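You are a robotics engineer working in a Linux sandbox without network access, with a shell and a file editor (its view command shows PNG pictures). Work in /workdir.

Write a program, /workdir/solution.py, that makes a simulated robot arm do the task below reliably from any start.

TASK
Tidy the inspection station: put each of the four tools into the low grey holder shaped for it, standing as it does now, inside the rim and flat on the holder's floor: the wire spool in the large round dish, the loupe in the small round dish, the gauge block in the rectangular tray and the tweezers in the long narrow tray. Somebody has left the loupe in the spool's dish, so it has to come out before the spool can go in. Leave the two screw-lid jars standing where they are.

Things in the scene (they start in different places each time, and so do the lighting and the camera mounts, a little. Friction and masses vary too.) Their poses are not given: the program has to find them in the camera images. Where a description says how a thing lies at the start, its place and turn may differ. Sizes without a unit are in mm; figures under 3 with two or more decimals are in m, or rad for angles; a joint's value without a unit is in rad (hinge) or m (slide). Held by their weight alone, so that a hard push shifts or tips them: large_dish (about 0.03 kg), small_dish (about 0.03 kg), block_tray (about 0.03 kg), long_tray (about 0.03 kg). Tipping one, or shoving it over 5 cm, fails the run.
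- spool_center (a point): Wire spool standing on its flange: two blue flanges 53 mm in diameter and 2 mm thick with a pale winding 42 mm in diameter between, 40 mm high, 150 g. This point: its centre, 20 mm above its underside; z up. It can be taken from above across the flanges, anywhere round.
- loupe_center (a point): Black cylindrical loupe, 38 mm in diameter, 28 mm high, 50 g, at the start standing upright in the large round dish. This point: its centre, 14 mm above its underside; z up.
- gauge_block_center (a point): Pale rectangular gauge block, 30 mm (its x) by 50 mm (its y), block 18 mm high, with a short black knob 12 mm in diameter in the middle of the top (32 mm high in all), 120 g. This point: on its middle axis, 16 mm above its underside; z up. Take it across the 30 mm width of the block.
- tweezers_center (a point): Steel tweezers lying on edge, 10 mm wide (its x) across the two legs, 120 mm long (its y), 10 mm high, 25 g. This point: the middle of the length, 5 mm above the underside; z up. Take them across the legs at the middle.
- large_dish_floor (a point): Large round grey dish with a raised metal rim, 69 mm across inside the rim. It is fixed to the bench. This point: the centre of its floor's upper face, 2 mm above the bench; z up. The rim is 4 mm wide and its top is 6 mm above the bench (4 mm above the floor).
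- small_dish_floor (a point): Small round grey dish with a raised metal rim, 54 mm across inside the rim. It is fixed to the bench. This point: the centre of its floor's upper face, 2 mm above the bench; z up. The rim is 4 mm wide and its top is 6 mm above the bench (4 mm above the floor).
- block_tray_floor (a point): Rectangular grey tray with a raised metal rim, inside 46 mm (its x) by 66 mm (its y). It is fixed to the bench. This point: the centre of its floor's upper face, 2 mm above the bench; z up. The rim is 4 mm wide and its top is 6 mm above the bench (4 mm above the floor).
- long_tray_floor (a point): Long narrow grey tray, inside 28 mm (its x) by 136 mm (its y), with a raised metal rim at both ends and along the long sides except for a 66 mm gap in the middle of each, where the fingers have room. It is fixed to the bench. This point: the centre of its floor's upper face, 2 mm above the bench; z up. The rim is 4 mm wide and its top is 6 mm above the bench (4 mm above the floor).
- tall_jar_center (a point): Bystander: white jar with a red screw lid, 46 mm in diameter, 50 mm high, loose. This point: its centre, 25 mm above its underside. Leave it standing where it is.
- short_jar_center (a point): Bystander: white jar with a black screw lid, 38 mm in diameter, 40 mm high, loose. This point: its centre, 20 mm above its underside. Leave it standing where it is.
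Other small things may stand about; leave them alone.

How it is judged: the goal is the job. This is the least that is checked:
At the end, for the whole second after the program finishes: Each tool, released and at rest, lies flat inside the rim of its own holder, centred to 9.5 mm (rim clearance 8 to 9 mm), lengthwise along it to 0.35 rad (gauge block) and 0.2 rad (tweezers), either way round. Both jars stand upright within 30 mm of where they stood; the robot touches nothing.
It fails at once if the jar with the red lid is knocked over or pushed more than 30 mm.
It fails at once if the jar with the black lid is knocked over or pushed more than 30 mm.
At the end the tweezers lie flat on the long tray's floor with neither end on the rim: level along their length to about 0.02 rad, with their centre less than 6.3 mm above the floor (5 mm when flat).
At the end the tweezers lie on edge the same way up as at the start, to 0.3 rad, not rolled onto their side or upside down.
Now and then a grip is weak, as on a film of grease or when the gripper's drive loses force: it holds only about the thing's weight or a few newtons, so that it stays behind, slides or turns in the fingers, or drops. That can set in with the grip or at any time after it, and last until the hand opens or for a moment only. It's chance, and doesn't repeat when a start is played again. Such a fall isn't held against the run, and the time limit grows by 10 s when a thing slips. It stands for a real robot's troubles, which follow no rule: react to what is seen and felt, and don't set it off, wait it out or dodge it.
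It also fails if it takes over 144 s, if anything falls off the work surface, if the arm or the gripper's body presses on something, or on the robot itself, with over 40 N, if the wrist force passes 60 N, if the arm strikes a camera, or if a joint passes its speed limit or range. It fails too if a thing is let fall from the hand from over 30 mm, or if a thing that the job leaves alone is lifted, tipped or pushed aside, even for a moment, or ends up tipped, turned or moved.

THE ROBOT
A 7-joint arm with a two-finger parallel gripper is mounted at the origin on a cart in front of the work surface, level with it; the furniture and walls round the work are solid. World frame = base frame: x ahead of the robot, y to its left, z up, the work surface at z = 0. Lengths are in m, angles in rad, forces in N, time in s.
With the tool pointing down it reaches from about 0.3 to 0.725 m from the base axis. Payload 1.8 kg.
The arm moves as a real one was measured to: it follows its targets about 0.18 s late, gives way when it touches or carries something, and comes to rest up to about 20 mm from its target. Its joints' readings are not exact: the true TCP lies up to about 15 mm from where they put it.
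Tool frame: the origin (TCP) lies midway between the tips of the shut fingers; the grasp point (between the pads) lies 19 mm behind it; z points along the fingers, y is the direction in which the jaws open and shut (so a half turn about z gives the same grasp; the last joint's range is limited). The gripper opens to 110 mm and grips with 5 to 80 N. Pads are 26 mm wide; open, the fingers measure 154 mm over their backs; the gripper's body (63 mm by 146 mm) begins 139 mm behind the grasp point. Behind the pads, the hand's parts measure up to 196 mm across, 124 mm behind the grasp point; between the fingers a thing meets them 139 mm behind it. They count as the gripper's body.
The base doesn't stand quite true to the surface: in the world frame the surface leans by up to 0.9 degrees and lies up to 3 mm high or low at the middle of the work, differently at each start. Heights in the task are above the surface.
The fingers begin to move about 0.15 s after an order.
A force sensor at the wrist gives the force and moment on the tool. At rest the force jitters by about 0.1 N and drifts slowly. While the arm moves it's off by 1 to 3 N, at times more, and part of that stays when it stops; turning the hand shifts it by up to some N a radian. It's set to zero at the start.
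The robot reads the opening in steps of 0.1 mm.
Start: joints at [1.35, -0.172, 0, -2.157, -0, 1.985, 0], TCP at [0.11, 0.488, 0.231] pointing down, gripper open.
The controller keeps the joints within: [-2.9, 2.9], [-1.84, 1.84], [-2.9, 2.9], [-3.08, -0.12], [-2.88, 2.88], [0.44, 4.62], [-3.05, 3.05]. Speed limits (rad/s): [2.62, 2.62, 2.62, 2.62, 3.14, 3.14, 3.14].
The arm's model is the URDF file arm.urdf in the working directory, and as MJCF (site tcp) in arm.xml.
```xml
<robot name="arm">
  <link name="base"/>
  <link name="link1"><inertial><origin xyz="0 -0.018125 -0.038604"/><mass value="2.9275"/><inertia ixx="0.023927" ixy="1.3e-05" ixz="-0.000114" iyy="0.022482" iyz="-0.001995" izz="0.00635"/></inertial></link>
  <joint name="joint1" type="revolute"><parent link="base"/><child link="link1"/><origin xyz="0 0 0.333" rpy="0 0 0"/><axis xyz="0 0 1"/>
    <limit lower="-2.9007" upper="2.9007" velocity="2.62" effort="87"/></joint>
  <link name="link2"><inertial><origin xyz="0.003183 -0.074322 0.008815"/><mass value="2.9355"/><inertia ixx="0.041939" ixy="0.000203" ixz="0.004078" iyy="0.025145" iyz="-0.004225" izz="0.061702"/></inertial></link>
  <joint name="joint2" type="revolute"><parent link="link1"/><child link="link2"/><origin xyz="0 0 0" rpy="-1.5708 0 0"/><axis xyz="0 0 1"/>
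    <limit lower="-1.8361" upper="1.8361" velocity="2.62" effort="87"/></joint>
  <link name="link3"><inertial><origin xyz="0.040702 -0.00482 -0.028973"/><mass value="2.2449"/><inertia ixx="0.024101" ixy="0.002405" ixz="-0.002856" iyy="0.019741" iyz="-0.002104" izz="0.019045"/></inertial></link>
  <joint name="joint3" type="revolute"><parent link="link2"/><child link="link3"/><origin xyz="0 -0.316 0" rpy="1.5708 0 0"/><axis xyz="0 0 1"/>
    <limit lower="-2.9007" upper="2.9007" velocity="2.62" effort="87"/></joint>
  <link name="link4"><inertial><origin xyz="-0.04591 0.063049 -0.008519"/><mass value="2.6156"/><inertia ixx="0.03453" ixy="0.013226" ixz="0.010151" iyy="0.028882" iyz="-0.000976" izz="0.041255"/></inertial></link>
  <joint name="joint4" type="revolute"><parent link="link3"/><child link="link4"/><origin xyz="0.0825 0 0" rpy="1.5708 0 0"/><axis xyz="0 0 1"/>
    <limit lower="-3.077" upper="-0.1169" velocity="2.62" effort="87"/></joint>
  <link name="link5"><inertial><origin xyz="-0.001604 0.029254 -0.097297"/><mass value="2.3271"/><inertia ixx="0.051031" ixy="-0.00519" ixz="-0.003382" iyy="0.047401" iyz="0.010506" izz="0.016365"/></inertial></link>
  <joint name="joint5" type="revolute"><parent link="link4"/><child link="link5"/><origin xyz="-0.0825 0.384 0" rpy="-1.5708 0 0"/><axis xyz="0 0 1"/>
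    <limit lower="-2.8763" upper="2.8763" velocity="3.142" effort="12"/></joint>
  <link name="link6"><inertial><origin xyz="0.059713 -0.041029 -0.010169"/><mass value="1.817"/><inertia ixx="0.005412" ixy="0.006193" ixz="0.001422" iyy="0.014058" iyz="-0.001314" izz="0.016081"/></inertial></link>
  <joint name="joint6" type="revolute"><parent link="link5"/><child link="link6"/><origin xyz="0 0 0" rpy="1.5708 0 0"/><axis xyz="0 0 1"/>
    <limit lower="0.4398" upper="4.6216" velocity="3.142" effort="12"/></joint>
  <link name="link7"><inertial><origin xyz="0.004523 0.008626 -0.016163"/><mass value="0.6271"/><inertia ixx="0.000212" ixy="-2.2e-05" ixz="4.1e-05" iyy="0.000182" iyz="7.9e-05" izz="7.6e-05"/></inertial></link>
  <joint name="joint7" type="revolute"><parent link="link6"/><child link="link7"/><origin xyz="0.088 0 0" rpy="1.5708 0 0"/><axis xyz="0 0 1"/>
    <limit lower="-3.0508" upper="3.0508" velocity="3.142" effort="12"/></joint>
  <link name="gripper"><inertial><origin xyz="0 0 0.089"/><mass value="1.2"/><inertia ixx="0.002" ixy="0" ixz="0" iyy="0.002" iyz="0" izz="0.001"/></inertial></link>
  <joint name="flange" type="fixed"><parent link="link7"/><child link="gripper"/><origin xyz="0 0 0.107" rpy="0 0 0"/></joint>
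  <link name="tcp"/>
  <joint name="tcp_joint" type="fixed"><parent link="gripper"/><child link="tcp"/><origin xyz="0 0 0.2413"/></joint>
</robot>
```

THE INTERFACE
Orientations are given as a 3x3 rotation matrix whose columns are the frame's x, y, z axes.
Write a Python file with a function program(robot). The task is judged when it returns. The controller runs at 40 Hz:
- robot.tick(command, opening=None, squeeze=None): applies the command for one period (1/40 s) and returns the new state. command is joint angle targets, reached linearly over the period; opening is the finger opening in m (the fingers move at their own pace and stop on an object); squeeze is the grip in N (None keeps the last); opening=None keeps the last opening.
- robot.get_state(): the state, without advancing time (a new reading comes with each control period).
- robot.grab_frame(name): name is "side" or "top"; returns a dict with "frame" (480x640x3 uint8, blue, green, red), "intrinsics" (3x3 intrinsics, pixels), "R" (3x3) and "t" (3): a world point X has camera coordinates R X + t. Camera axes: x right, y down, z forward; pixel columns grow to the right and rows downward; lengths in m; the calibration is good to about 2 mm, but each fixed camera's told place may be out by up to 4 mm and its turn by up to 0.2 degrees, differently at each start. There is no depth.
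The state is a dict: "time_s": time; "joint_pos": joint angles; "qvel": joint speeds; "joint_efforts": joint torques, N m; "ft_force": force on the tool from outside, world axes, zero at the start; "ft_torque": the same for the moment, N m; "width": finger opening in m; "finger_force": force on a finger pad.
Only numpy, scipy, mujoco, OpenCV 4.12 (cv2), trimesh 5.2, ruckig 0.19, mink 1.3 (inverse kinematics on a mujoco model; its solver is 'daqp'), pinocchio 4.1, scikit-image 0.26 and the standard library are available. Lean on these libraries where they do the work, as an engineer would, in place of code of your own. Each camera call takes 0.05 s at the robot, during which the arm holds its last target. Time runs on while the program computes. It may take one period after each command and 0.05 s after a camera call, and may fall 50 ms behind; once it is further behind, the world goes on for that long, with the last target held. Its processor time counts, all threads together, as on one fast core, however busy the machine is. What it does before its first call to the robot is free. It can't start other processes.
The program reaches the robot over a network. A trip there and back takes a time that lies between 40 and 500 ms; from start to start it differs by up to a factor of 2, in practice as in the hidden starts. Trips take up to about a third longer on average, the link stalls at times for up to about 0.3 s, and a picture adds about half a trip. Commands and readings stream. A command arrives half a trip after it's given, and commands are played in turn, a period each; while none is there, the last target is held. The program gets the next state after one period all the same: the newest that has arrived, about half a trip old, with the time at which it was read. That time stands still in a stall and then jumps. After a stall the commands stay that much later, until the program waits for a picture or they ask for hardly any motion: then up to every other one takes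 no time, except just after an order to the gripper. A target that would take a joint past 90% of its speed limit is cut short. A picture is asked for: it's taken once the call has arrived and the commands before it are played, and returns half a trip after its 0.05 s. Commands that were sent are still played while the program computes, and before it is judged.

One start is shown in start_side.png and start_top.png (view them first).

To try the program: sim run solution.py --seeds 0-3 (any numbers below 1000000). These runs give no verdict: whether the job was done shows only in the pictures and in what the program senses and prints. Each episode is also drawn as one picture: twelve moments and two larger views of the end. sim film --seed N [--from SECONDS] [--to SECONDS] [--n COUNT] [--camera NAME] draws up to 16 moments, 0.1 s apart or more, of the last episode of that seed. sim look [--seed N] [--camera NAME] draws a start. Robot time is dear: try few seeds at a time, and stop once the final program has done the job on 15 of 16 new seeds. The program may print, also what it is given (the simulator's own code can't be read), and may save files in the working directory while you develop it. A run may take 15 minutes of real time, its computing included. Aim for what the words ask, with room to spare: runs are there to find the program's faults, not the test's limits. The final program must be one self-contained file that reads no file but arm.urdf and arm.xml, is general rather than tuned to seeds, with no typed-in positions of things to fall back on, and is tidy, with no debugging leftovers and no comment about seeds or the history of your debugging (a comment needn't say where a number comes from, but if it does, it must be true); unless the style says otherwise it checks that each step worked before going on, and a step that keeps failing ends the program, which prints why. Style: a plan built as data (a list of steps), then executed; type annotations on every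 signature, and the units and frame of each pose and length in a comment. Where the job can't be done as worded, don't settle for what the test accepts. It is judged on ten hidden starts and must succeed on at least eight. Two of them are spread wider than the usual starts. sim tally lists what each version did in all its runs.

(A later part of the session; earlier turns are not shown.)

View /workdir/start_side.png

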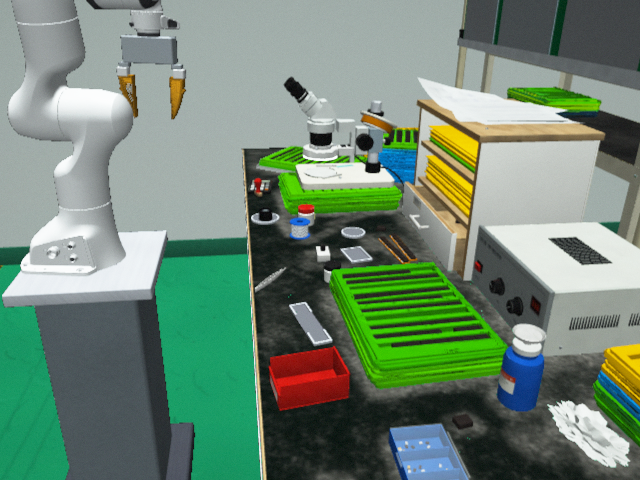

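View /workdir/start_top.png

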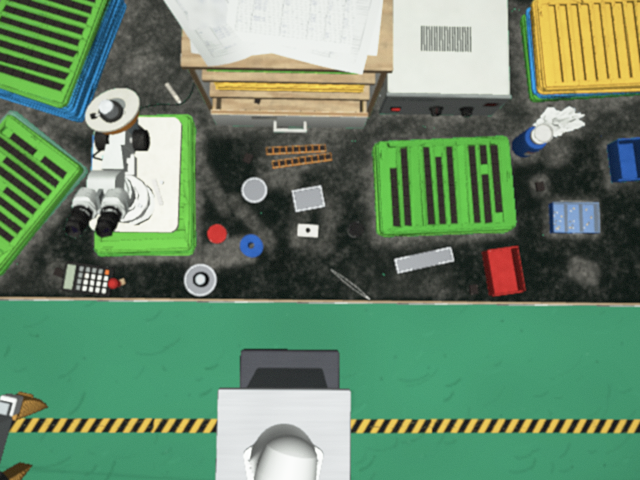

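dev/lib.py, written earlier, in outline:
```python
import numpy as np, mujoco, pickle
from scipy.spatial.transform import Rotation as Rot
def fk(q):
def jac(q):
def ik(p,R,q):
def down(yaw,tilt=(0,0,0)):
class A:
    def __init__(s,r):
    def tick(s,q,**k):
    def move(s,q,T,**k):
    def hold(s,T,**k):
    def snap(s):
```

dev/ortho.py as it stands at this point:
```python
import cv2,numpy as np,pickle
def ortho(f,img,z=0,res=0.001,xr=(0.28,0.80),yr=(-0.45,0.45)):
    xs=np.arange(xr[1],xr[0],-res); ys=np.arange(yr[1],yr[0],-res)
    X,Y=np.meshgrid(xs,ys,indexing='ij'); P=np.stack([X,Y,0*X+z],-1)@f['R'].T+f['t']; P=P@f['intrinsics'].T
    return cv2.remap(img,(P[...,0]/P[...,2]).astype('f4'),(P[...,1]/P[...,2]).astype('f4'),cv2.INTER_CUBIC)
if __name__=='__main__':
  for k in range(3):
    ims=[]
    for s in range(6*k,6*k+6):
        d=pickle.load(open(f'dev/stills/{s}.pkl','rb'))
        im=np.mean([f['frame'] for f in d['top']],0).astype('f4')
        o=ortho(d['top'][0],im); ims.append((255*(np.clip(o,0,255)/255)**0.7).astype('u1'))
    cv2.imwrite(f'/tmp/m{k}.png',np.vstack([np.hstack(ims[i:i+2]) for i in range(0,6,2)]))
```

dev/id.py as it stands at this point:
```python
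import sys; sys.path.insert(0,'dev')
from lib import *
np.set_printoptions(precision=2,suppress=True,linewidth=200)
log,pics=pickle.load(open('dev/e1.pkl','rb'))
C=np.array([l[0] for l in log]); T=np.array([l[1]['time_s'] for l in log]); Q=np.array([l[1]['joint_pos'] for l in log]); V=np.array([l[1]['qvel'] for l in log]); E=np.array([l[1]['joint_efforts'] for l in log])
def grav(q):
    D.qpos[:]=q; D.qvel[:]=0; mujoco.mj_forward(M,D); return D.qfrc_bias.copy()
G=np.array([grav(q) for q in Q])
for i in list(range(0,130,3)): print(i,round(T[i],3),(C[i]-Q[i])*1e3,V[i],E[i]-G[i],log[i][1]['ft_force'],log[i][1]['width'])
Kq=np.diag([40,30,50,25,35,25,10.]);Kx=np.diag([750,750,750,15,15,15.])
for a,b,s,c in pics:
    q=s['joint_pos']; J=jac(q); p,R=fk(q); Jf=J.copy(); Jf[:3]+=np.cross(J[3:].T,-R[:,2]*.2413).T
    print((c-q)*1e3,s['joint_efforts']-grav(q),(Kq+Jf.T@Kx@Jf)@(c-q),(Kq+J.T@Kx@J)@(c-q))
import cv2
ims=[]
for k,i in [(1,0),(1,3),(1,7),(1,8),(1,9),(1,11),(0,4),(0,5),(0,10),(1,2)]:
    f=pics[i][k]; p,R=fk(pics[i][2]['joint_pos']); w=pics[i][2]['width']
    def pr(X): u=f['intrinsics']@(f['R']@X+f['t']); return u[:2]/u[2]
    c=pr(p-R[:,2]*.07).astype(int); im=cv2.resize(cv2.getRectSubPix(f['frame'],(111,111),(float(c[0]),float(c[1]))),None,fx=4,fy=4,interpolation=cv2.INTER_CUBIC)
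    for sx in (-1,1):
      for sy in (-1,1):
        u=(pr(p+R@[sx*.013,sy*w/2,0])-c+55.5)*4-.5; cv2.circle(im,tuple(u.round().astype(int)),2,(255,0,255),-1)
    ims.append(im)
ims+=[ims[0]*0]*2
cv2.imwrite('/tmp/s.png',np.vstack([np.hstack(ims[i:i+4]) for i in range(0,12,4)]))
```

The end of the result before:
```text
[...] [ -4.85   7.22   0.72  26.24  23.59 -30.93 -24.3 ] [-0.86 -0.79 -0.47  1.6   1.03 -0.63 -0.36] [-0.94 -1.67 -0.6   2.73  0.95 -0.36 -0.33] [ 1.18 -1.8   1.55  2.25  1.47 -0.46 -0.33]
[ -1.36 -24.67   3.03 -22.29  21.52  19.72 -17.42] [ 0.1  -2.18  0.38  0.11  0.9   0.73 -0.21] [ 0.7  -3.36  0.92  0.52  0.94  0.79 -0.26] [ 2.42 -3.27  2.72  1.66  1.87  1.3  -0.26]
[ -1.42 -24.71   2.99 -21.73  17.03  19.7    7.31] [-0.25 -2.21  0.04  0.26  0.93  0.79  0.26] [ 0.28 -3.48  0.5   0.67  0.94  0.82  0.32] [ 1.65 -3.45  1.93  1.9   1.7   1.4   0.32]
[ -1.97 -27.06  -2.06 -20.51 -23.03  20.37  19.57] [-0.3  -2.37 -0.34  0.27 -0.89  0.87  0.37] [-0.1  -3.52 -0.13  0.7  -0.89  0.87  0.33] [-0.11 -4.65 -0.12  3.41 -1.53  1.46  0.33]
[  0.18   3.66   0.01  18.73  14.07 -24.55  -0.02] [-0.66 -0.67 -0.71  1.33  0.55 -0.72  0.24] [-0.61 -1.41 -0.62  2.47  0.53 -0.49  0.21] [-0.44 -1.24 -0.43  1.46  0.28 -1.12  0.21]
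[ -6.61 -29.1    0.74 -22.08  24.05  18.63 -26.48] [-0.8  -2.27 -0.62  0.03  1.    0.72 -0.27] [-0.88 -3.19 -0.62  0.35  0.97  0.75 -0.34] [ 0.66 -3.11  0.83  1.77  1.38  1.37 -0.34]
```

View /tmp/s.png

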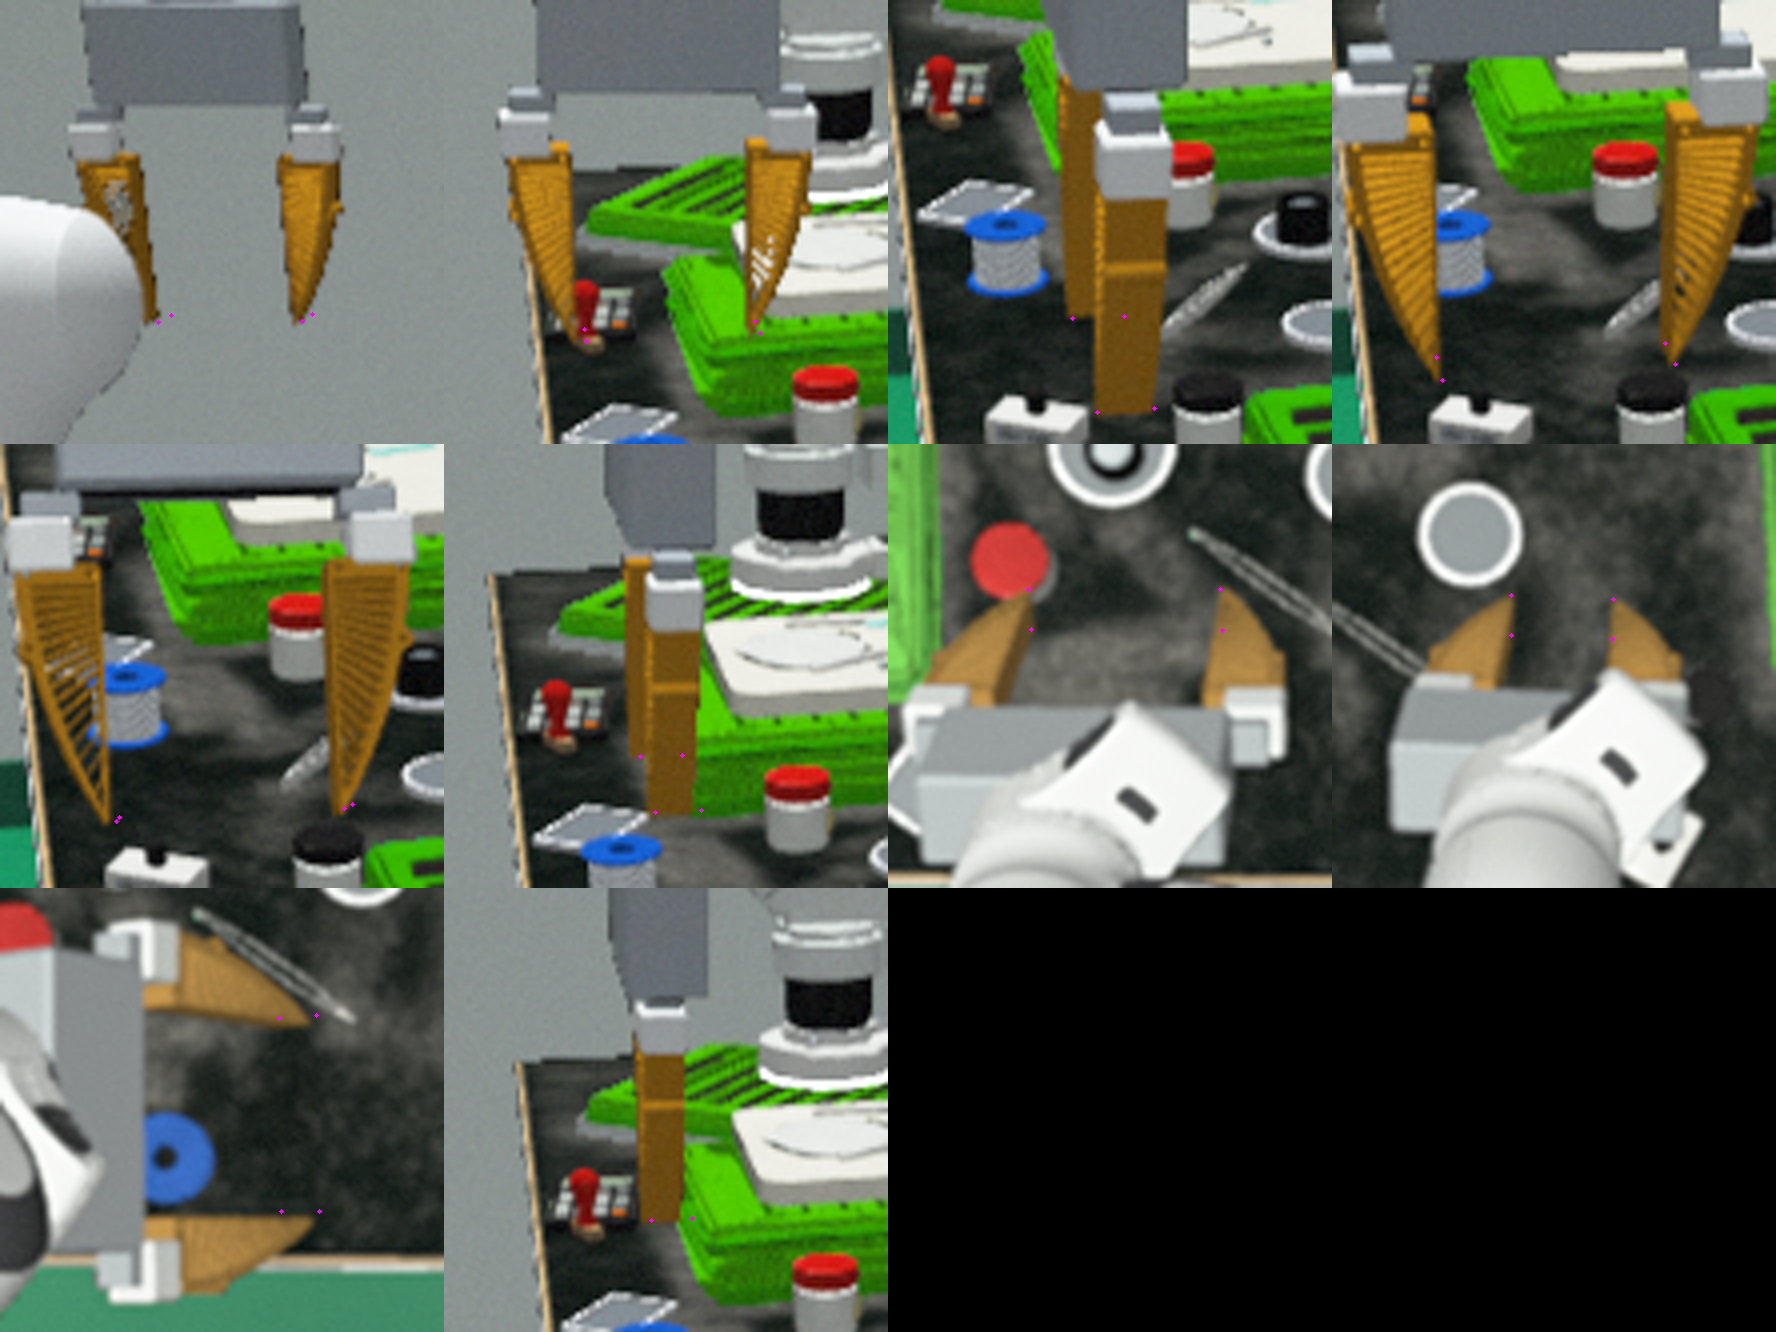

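```bash
cd /workdir; cat > dev/id2.py <<'E'
import sys; sys.path.insert(0,'dev')
from lib import *
from scipy.optimize import least_squares
np.set_printoptions(precision=3,suppress=True,linewidth=200)
log,pics=pickle.load(open('dev/e1.pkl','rb'))
C=np.array([l[0] for l in log]); T=np.array([l[1]['time_s'] for l in log]); Q=np.array([l[1]['joint_pos'] for l in log]); V=np.array([l[1]['qvel'] for l in log]); E=np.array([l[1]['joint_efforts'] for l in log])
def grav(q,v=0):
    D.qpos[:]=q; D.qvel[:]=v; mujoco.mj_forward(M,D); return D.qfrc_bias.copy()
G=np.array([grav(q,v) for q,v in zip(Q,V)]); JJ=np.array([jac(q) for q in Q]); Z=np.array([fk(q)[1][:,2] for q in Q]); G0=np.array([grav(q) for q in Q])
rest=np.array([i for i in range(12,len(T)) if abs(C[i]-C[i-12]).max()<1e-9])
def Jf(idx,L):
    J=JJ[idx].copy(); J[:,:3]+=np.cross(J[:,3:].transpose(0,2,1),-Z[idx][:,None]*L).transpose(0,2,1); return J
def res(x,idx=rest):
    J=Jf(idx,x[9]); e=C[idx]-Q[idx]; kx=np.repeat(x[7:9],3)
    tau=e*x[:7]+np.einsum('nij,ni->nj',J,kx*np.einsum('nij,nj->ni',J,e))
    tau-=V[idx]*x[17:24]+np.einsum('nij,ni->nj',J,np.repeat(x[24:26],3)*np.einsum('nij,nj->ni',J,V[idx]))
    return (tau+x[10:17]+x[26]*G0[idx]-(E-G)[idx]).ravel()
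x0=np.r_[40,30,50,25,35,25,10,400,15,.24,np.zeros(7),4,6,5,5,3,2,1,37,2,0]
r=least_squares(res,x0,x_scale=abs(x0)+.1); x=r.x; print(x[:7],x[7:10],x[10:17],x[17:26],x[26],r.fun.reshape(-1,7).std(0))
# friction
A=np.gradient(V,axis=0)/0.025
from scipy.ndimage import uniform_filter1d as uf
A=uf(A,5,axis=0)
MA=[]
for q,a in zip(Q,A):
    grav(q); o=np.zeros(7); mujoco.mj_mulM(M,D,o,a); MA.append(o)
F=uf(E-G,5,axis=0)-np.array(MA)
for j in range(7):
    m=(abs(V[:,j])>.015)&(abs(A[:,j])<.6)
    X=np.c_[np.sign(V[m,j]),V[m,j],np.ones(m.sum())]
    c=np.linalg.lstsq(X,F[m,j],rcond=None)[0]; print(j,m.sum(),c,(X@c-F[m,j]).std(), [np.median((F[:,j]*np.sign(V[:,j]))[(abs(V[:,j])>a)&(abs(V[:,j])<b)]).round(2) for a,b in ((.005,.015),(.015,.05),(.05,.2))])
# delay
for d in range(2,10):
    idx=np.array([i for i in range(12,len(T)) if T[i]-T[i-12]<.36]); 
    C0=C; C=np.roll(C0,d,0); r=least_squares(lambda y:res(np.r_[x[:17],y,x[26]],idx),x0[17:26]); print(d,r.x,r.fun.std()); C=C0
E
python dev/id2.py
```

```text
[36.238 28.987 52.036 23.151 35.911 26.462 10.081] [413.226  14.265   0.232] [-0.261 -0.22  -0.268  0.111 -0.004 -0.03   0.01 ] [ 5.292  6.222  6.059  5.414  3.544  2.492  1.119 37.765  1.953] -0.009172124712210674 [0.051 0.056 0.05  0.063 0.041 0.046 0.042]
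0 249 [ 0.827 -0.342 -0.134] 0.47904387656825087 [np.float64(0.79), np.float64(0.87), np.float64(0.87)]
1 282 [ 0.945  0.252 -1.491] 0.13656459714687838 [np.float64(2.39), np.float64(2.41), np.float64(2.34)]
2 85 [ 0.606 -4.48  -0.111] 0.7496509556923406 [np.float64(0.59), np.float64(0.59), np.float64(0.31)]
3 287 [ 0.742 -0.158  0.853] 0.1273167078557792 [np.float64(-0.05), np.float64(-0.02), np.float64(-0.09)]
4 128 [0.852 0.039 0.016] 0.08393366502837449 [np.float64(0.94), np.float64(0.91), np.float64(0.81)]
5 310 [0.704 0.048 0.113] 0.1441973704351731 [np.float64(0.76), np.float64(0.77), np.float64(0.75)]
6 140 [ 0.328 -0.037 -0.013] 0.045521762799935236 [np.float64(0.33), np.float64(0.32), np.float64(0.32)]
2 [  8.509  10.586 -51.626   6.495   9.425   6.844   3.439 109.144   3.873] 2.496372009182039
3 [  8.289  10.247 -41.617   6.061   8.777   6.325   3.245 101.593   3.536] 2.176449740956936
4 [  8.019   9.874 -32.41    5.599   8.102   5.784   3.048  93.725   3.19 ] 1.8840410564101906
5 [  7.695   9.467 -24.029   5.11    7.402   5.221   2.846  85.554   2.834] 1.625307215979748
6 [  7.318   9.026 -16.484   4.597   6.677   4.639   2.639  77.101   2.472] 1.4072718320166988
7 [ 6.886  8.552 -9.776  4.062  5.928  4.039  2.428 68.387  2.102] 1.237183205392356
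8 [ 6.399  8.045 -3.897  3.506  5.157  3.423  2.212 59.438  1.728] 1.1204756354943561
9 [ 5.858  7.506  1.17   2.934  4.367  2.793  1.991 50.282  1.35 ] 1.0573389138985072
```

```bash
cd /workdir; cat >> dev/id2.py <<'E'
print('---')
x=x0.copy(); x[9]=.2413
seg=np.r_[0,np.where(np.diff(T)>.3)[0]+1,len(T)]
C0=C
for a,b in zip(seg[:-1],seg[1:]):
    idx=np.arange(a+14,min(b,a+400)); best=[]
    for d in np.arange(2,20,.5):
        tc=T[a]+(np.arange(len(T))-a+d)*.025
        C=np.array([np.interp(T,tc,C0[:,j]) for j in range(7)]).T
        rr=res(x,idx).reshape(-1,7); best.append((rr.std(0).mean().round(3),d))
    print(a,b,min(best), np.round(T[a+1:a+8]-T[a],3))
for j in (1,3,5):
  m=(abs(V[:,j])>.015)&(abs(A[:,j])<.6)
  for X in (np.c_[np.sign(V[m,j]),np.ones(m.sum())],np.c_[np.sign(V[m,j]),JJ[m,2,j]],np.c_[np.sign(V[m,j]),G0[m,j]]):
    c=np.linalg.lstsq(X,F[m,j],rcond=None)[0]; print(j,c,(X@c-F[m,j]).std())
E
python dev/id2.py | sed -n '/---/,$p'
```

```text
---
0 88 (np.float64(0.298), np.float64(8.5)) [0.025 0.05  0.075 0.083 0.108 0.125 0.15 ]
88 176 (np.float64(0.076), np.float64(8.0)) [0.025 0.05  0.075 0.1   0.108 0.125 0.167]
176 278 (np.float64(0.052), np.float64(8.0)) [0.025 0.05  0.058 0.075 0.1   0.15  0.175]
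278 422 (np.float64(0.155), np.float64(9.5)) [0.025 0.05  0.075 0.1   0.125 0.15  0.175]
422 510 (np.float64(0.129), np.float64(8.5)) [0.025 0.067 0.075 0.092 0.142 0.167 0.192]
510 598 (np.float64(0.248), np.float64(8.0)) [0.025 0.05  0.075 0.1   0.125 0.142 0.15 ]
598 686 (np.float64(0.537), np.float64(11.0)) [0.025 0.042 0.067 0.092 0.117 0.15  0.175]
686 788 (np.float64(0.05), np.float64(8.0)) [0.017 0.042 0.058 0.083 0.125 0.142 0.142]
788 876 (np.float64(0.33), np.float64(17.0)) [0.025 0.05  0.083 0.092 0.117 0.15  0.15 ]
876 964 (np.float64(1.077), np.float64(14.5)) [0.025 0.042 0.067 0.1   0.117 0.142 0.175]
964 1096 (np.float64(0.462), np.float64(14.5)) [0.008 0.033 0.075 0.092 0.117 0.142 0.167]
1096 1456 (np.float64(0.046), np.float64(8.0)) [0.017 0.033 0.075 0.1   0.117 0.142 0.175]
1 [ 0.978 -1.481] 0.13869373145889186
1 [1.04  2.917] 0.17760669649716543
1 [1.04  0.051] 0.2580612242692114
3 [0.721 0.852] 0.129684250461573
3 [0.722 1.915] 0.08731328697404532
3 [0.77 0.04] 0.15652994491348218
5 [0.724 0.101] 0.1445101933081917
5 [0.637 2.209] 0.07549486454775704
5 [0.632 0.078] 0.12661237845093906
```

```bash
cd /workdir; cat > dev/p1.py <<'E'
import sys; sys.path.insert(0,'dev')
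from ortho import *
ims=[];im2=[]
for s in range(20):
    d=pickle.load(open(f'dev/stills/{s}.pkl','rb'))
    im=np.mean([f['frame'] for f in d['top']],0).astype('f4')
    if s<3: print((d['top'][0]['frame'].astype(float)-d['top'][1]['frame']).std()/1.41,[f['frame'].mean() for f in d['top']])
    o=ortho(d['top'][0],im,z=.04,res=.002,xr=(.3,.74),yr=(-.42,.36))
    o=cv2.GaussianBlur(o,(0,0),1.2); b,g,r=cv2.split(o)
    ims.append(np.clip(128+(r+b-2*g)*5,0,255).astype('u1'))
    im2.append(np.clip(o*2.5,0,255).astype('u1'))
cv2.imwrite('/tmp/a.png',np.vstack([np.hstack(ims[i:i+4]) for i in range(0,20,4)]))
cv2.imwrite('/tmp/b.png',np.vstack([np.hstack(im2[i:i+4]) for i in range(0,20,4)]))
E
python dev/p1.py
```

View /tmp/a.png

View /tmp/b.png

```text
1.2879897187387395 [np.float64(111.79681315104166), np.float64(111.79765299479166), np.float64(111.79722113715277)]
1.2636339149783782 [np.float64(115.5869259982639), np.float64(115.58360785590278), np.float64(115.586240234375)]
1.2855472777695667 [np.float64(113.38799262152777), np.float64(113.38995225694444), np.float64(113.39000434027778)]
```

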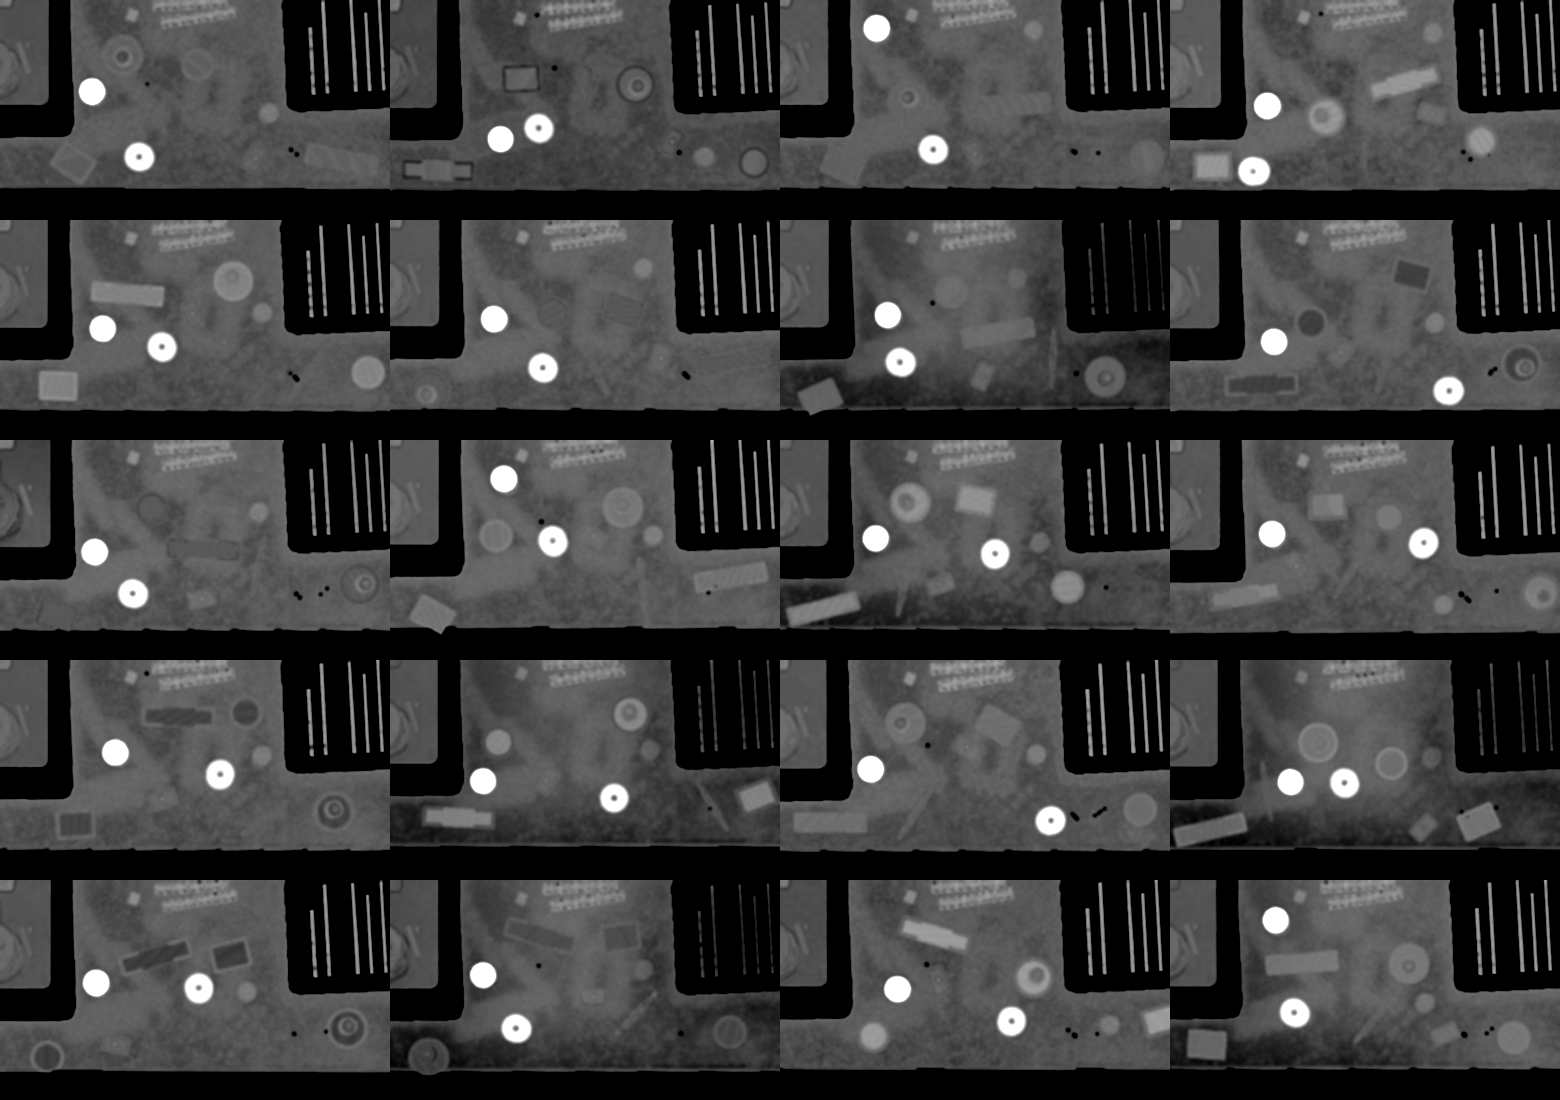

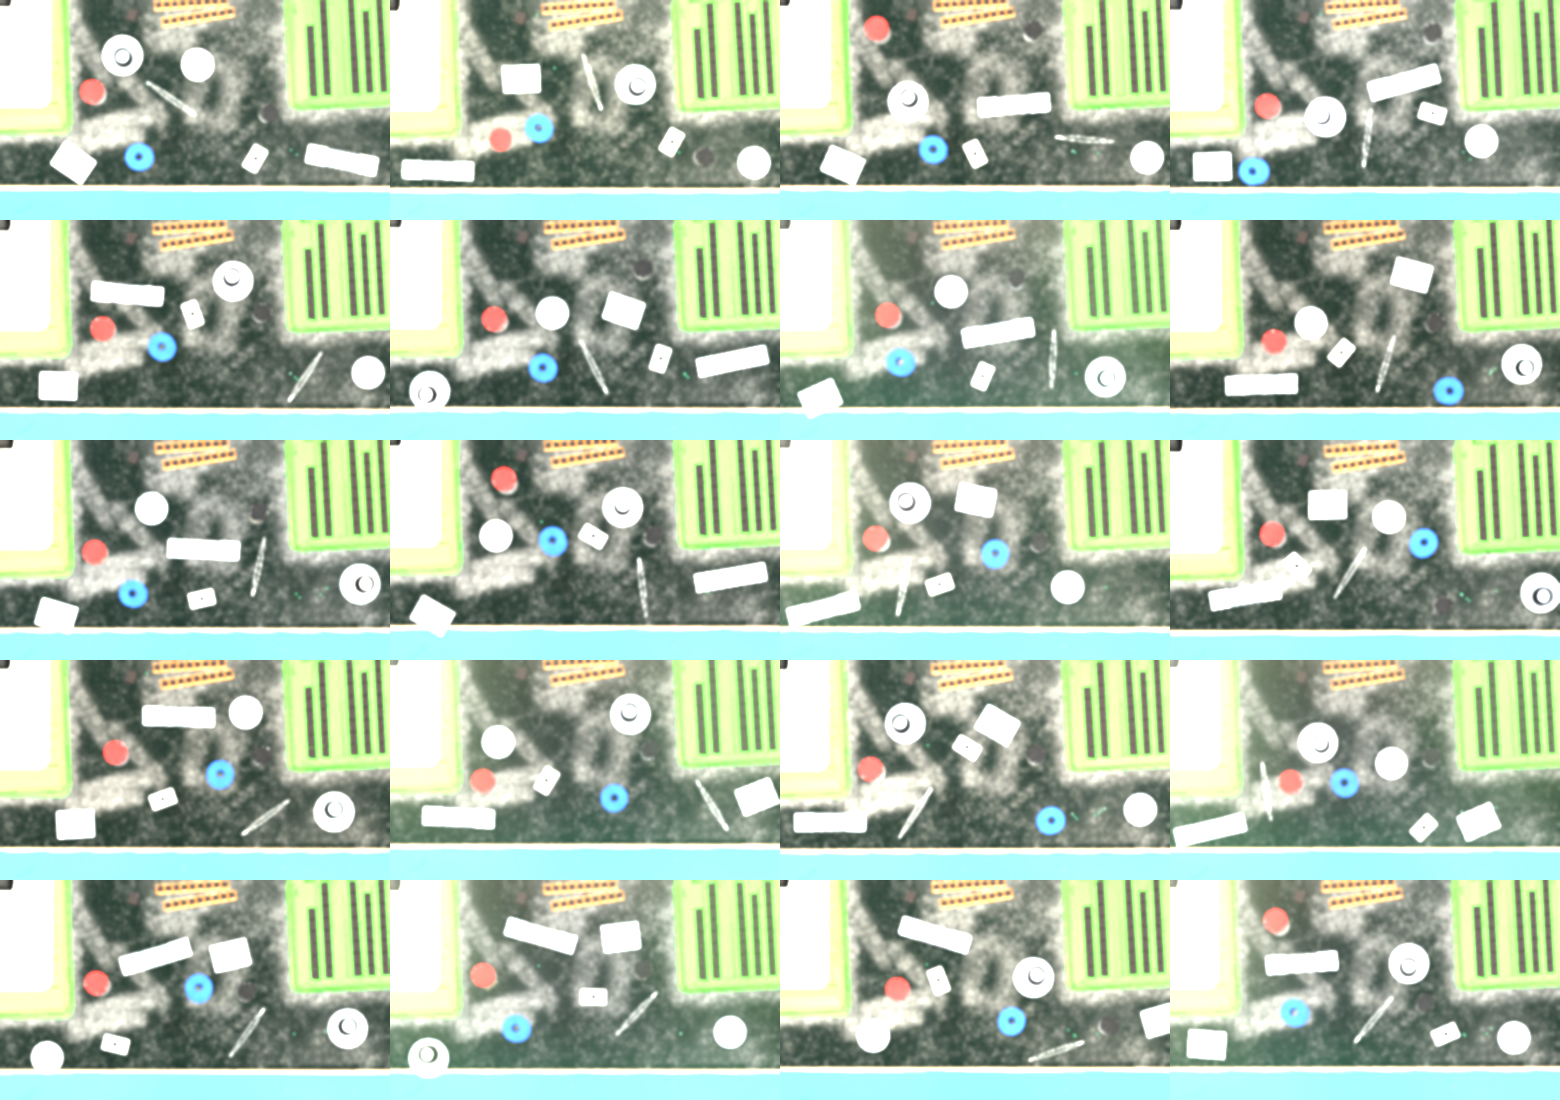

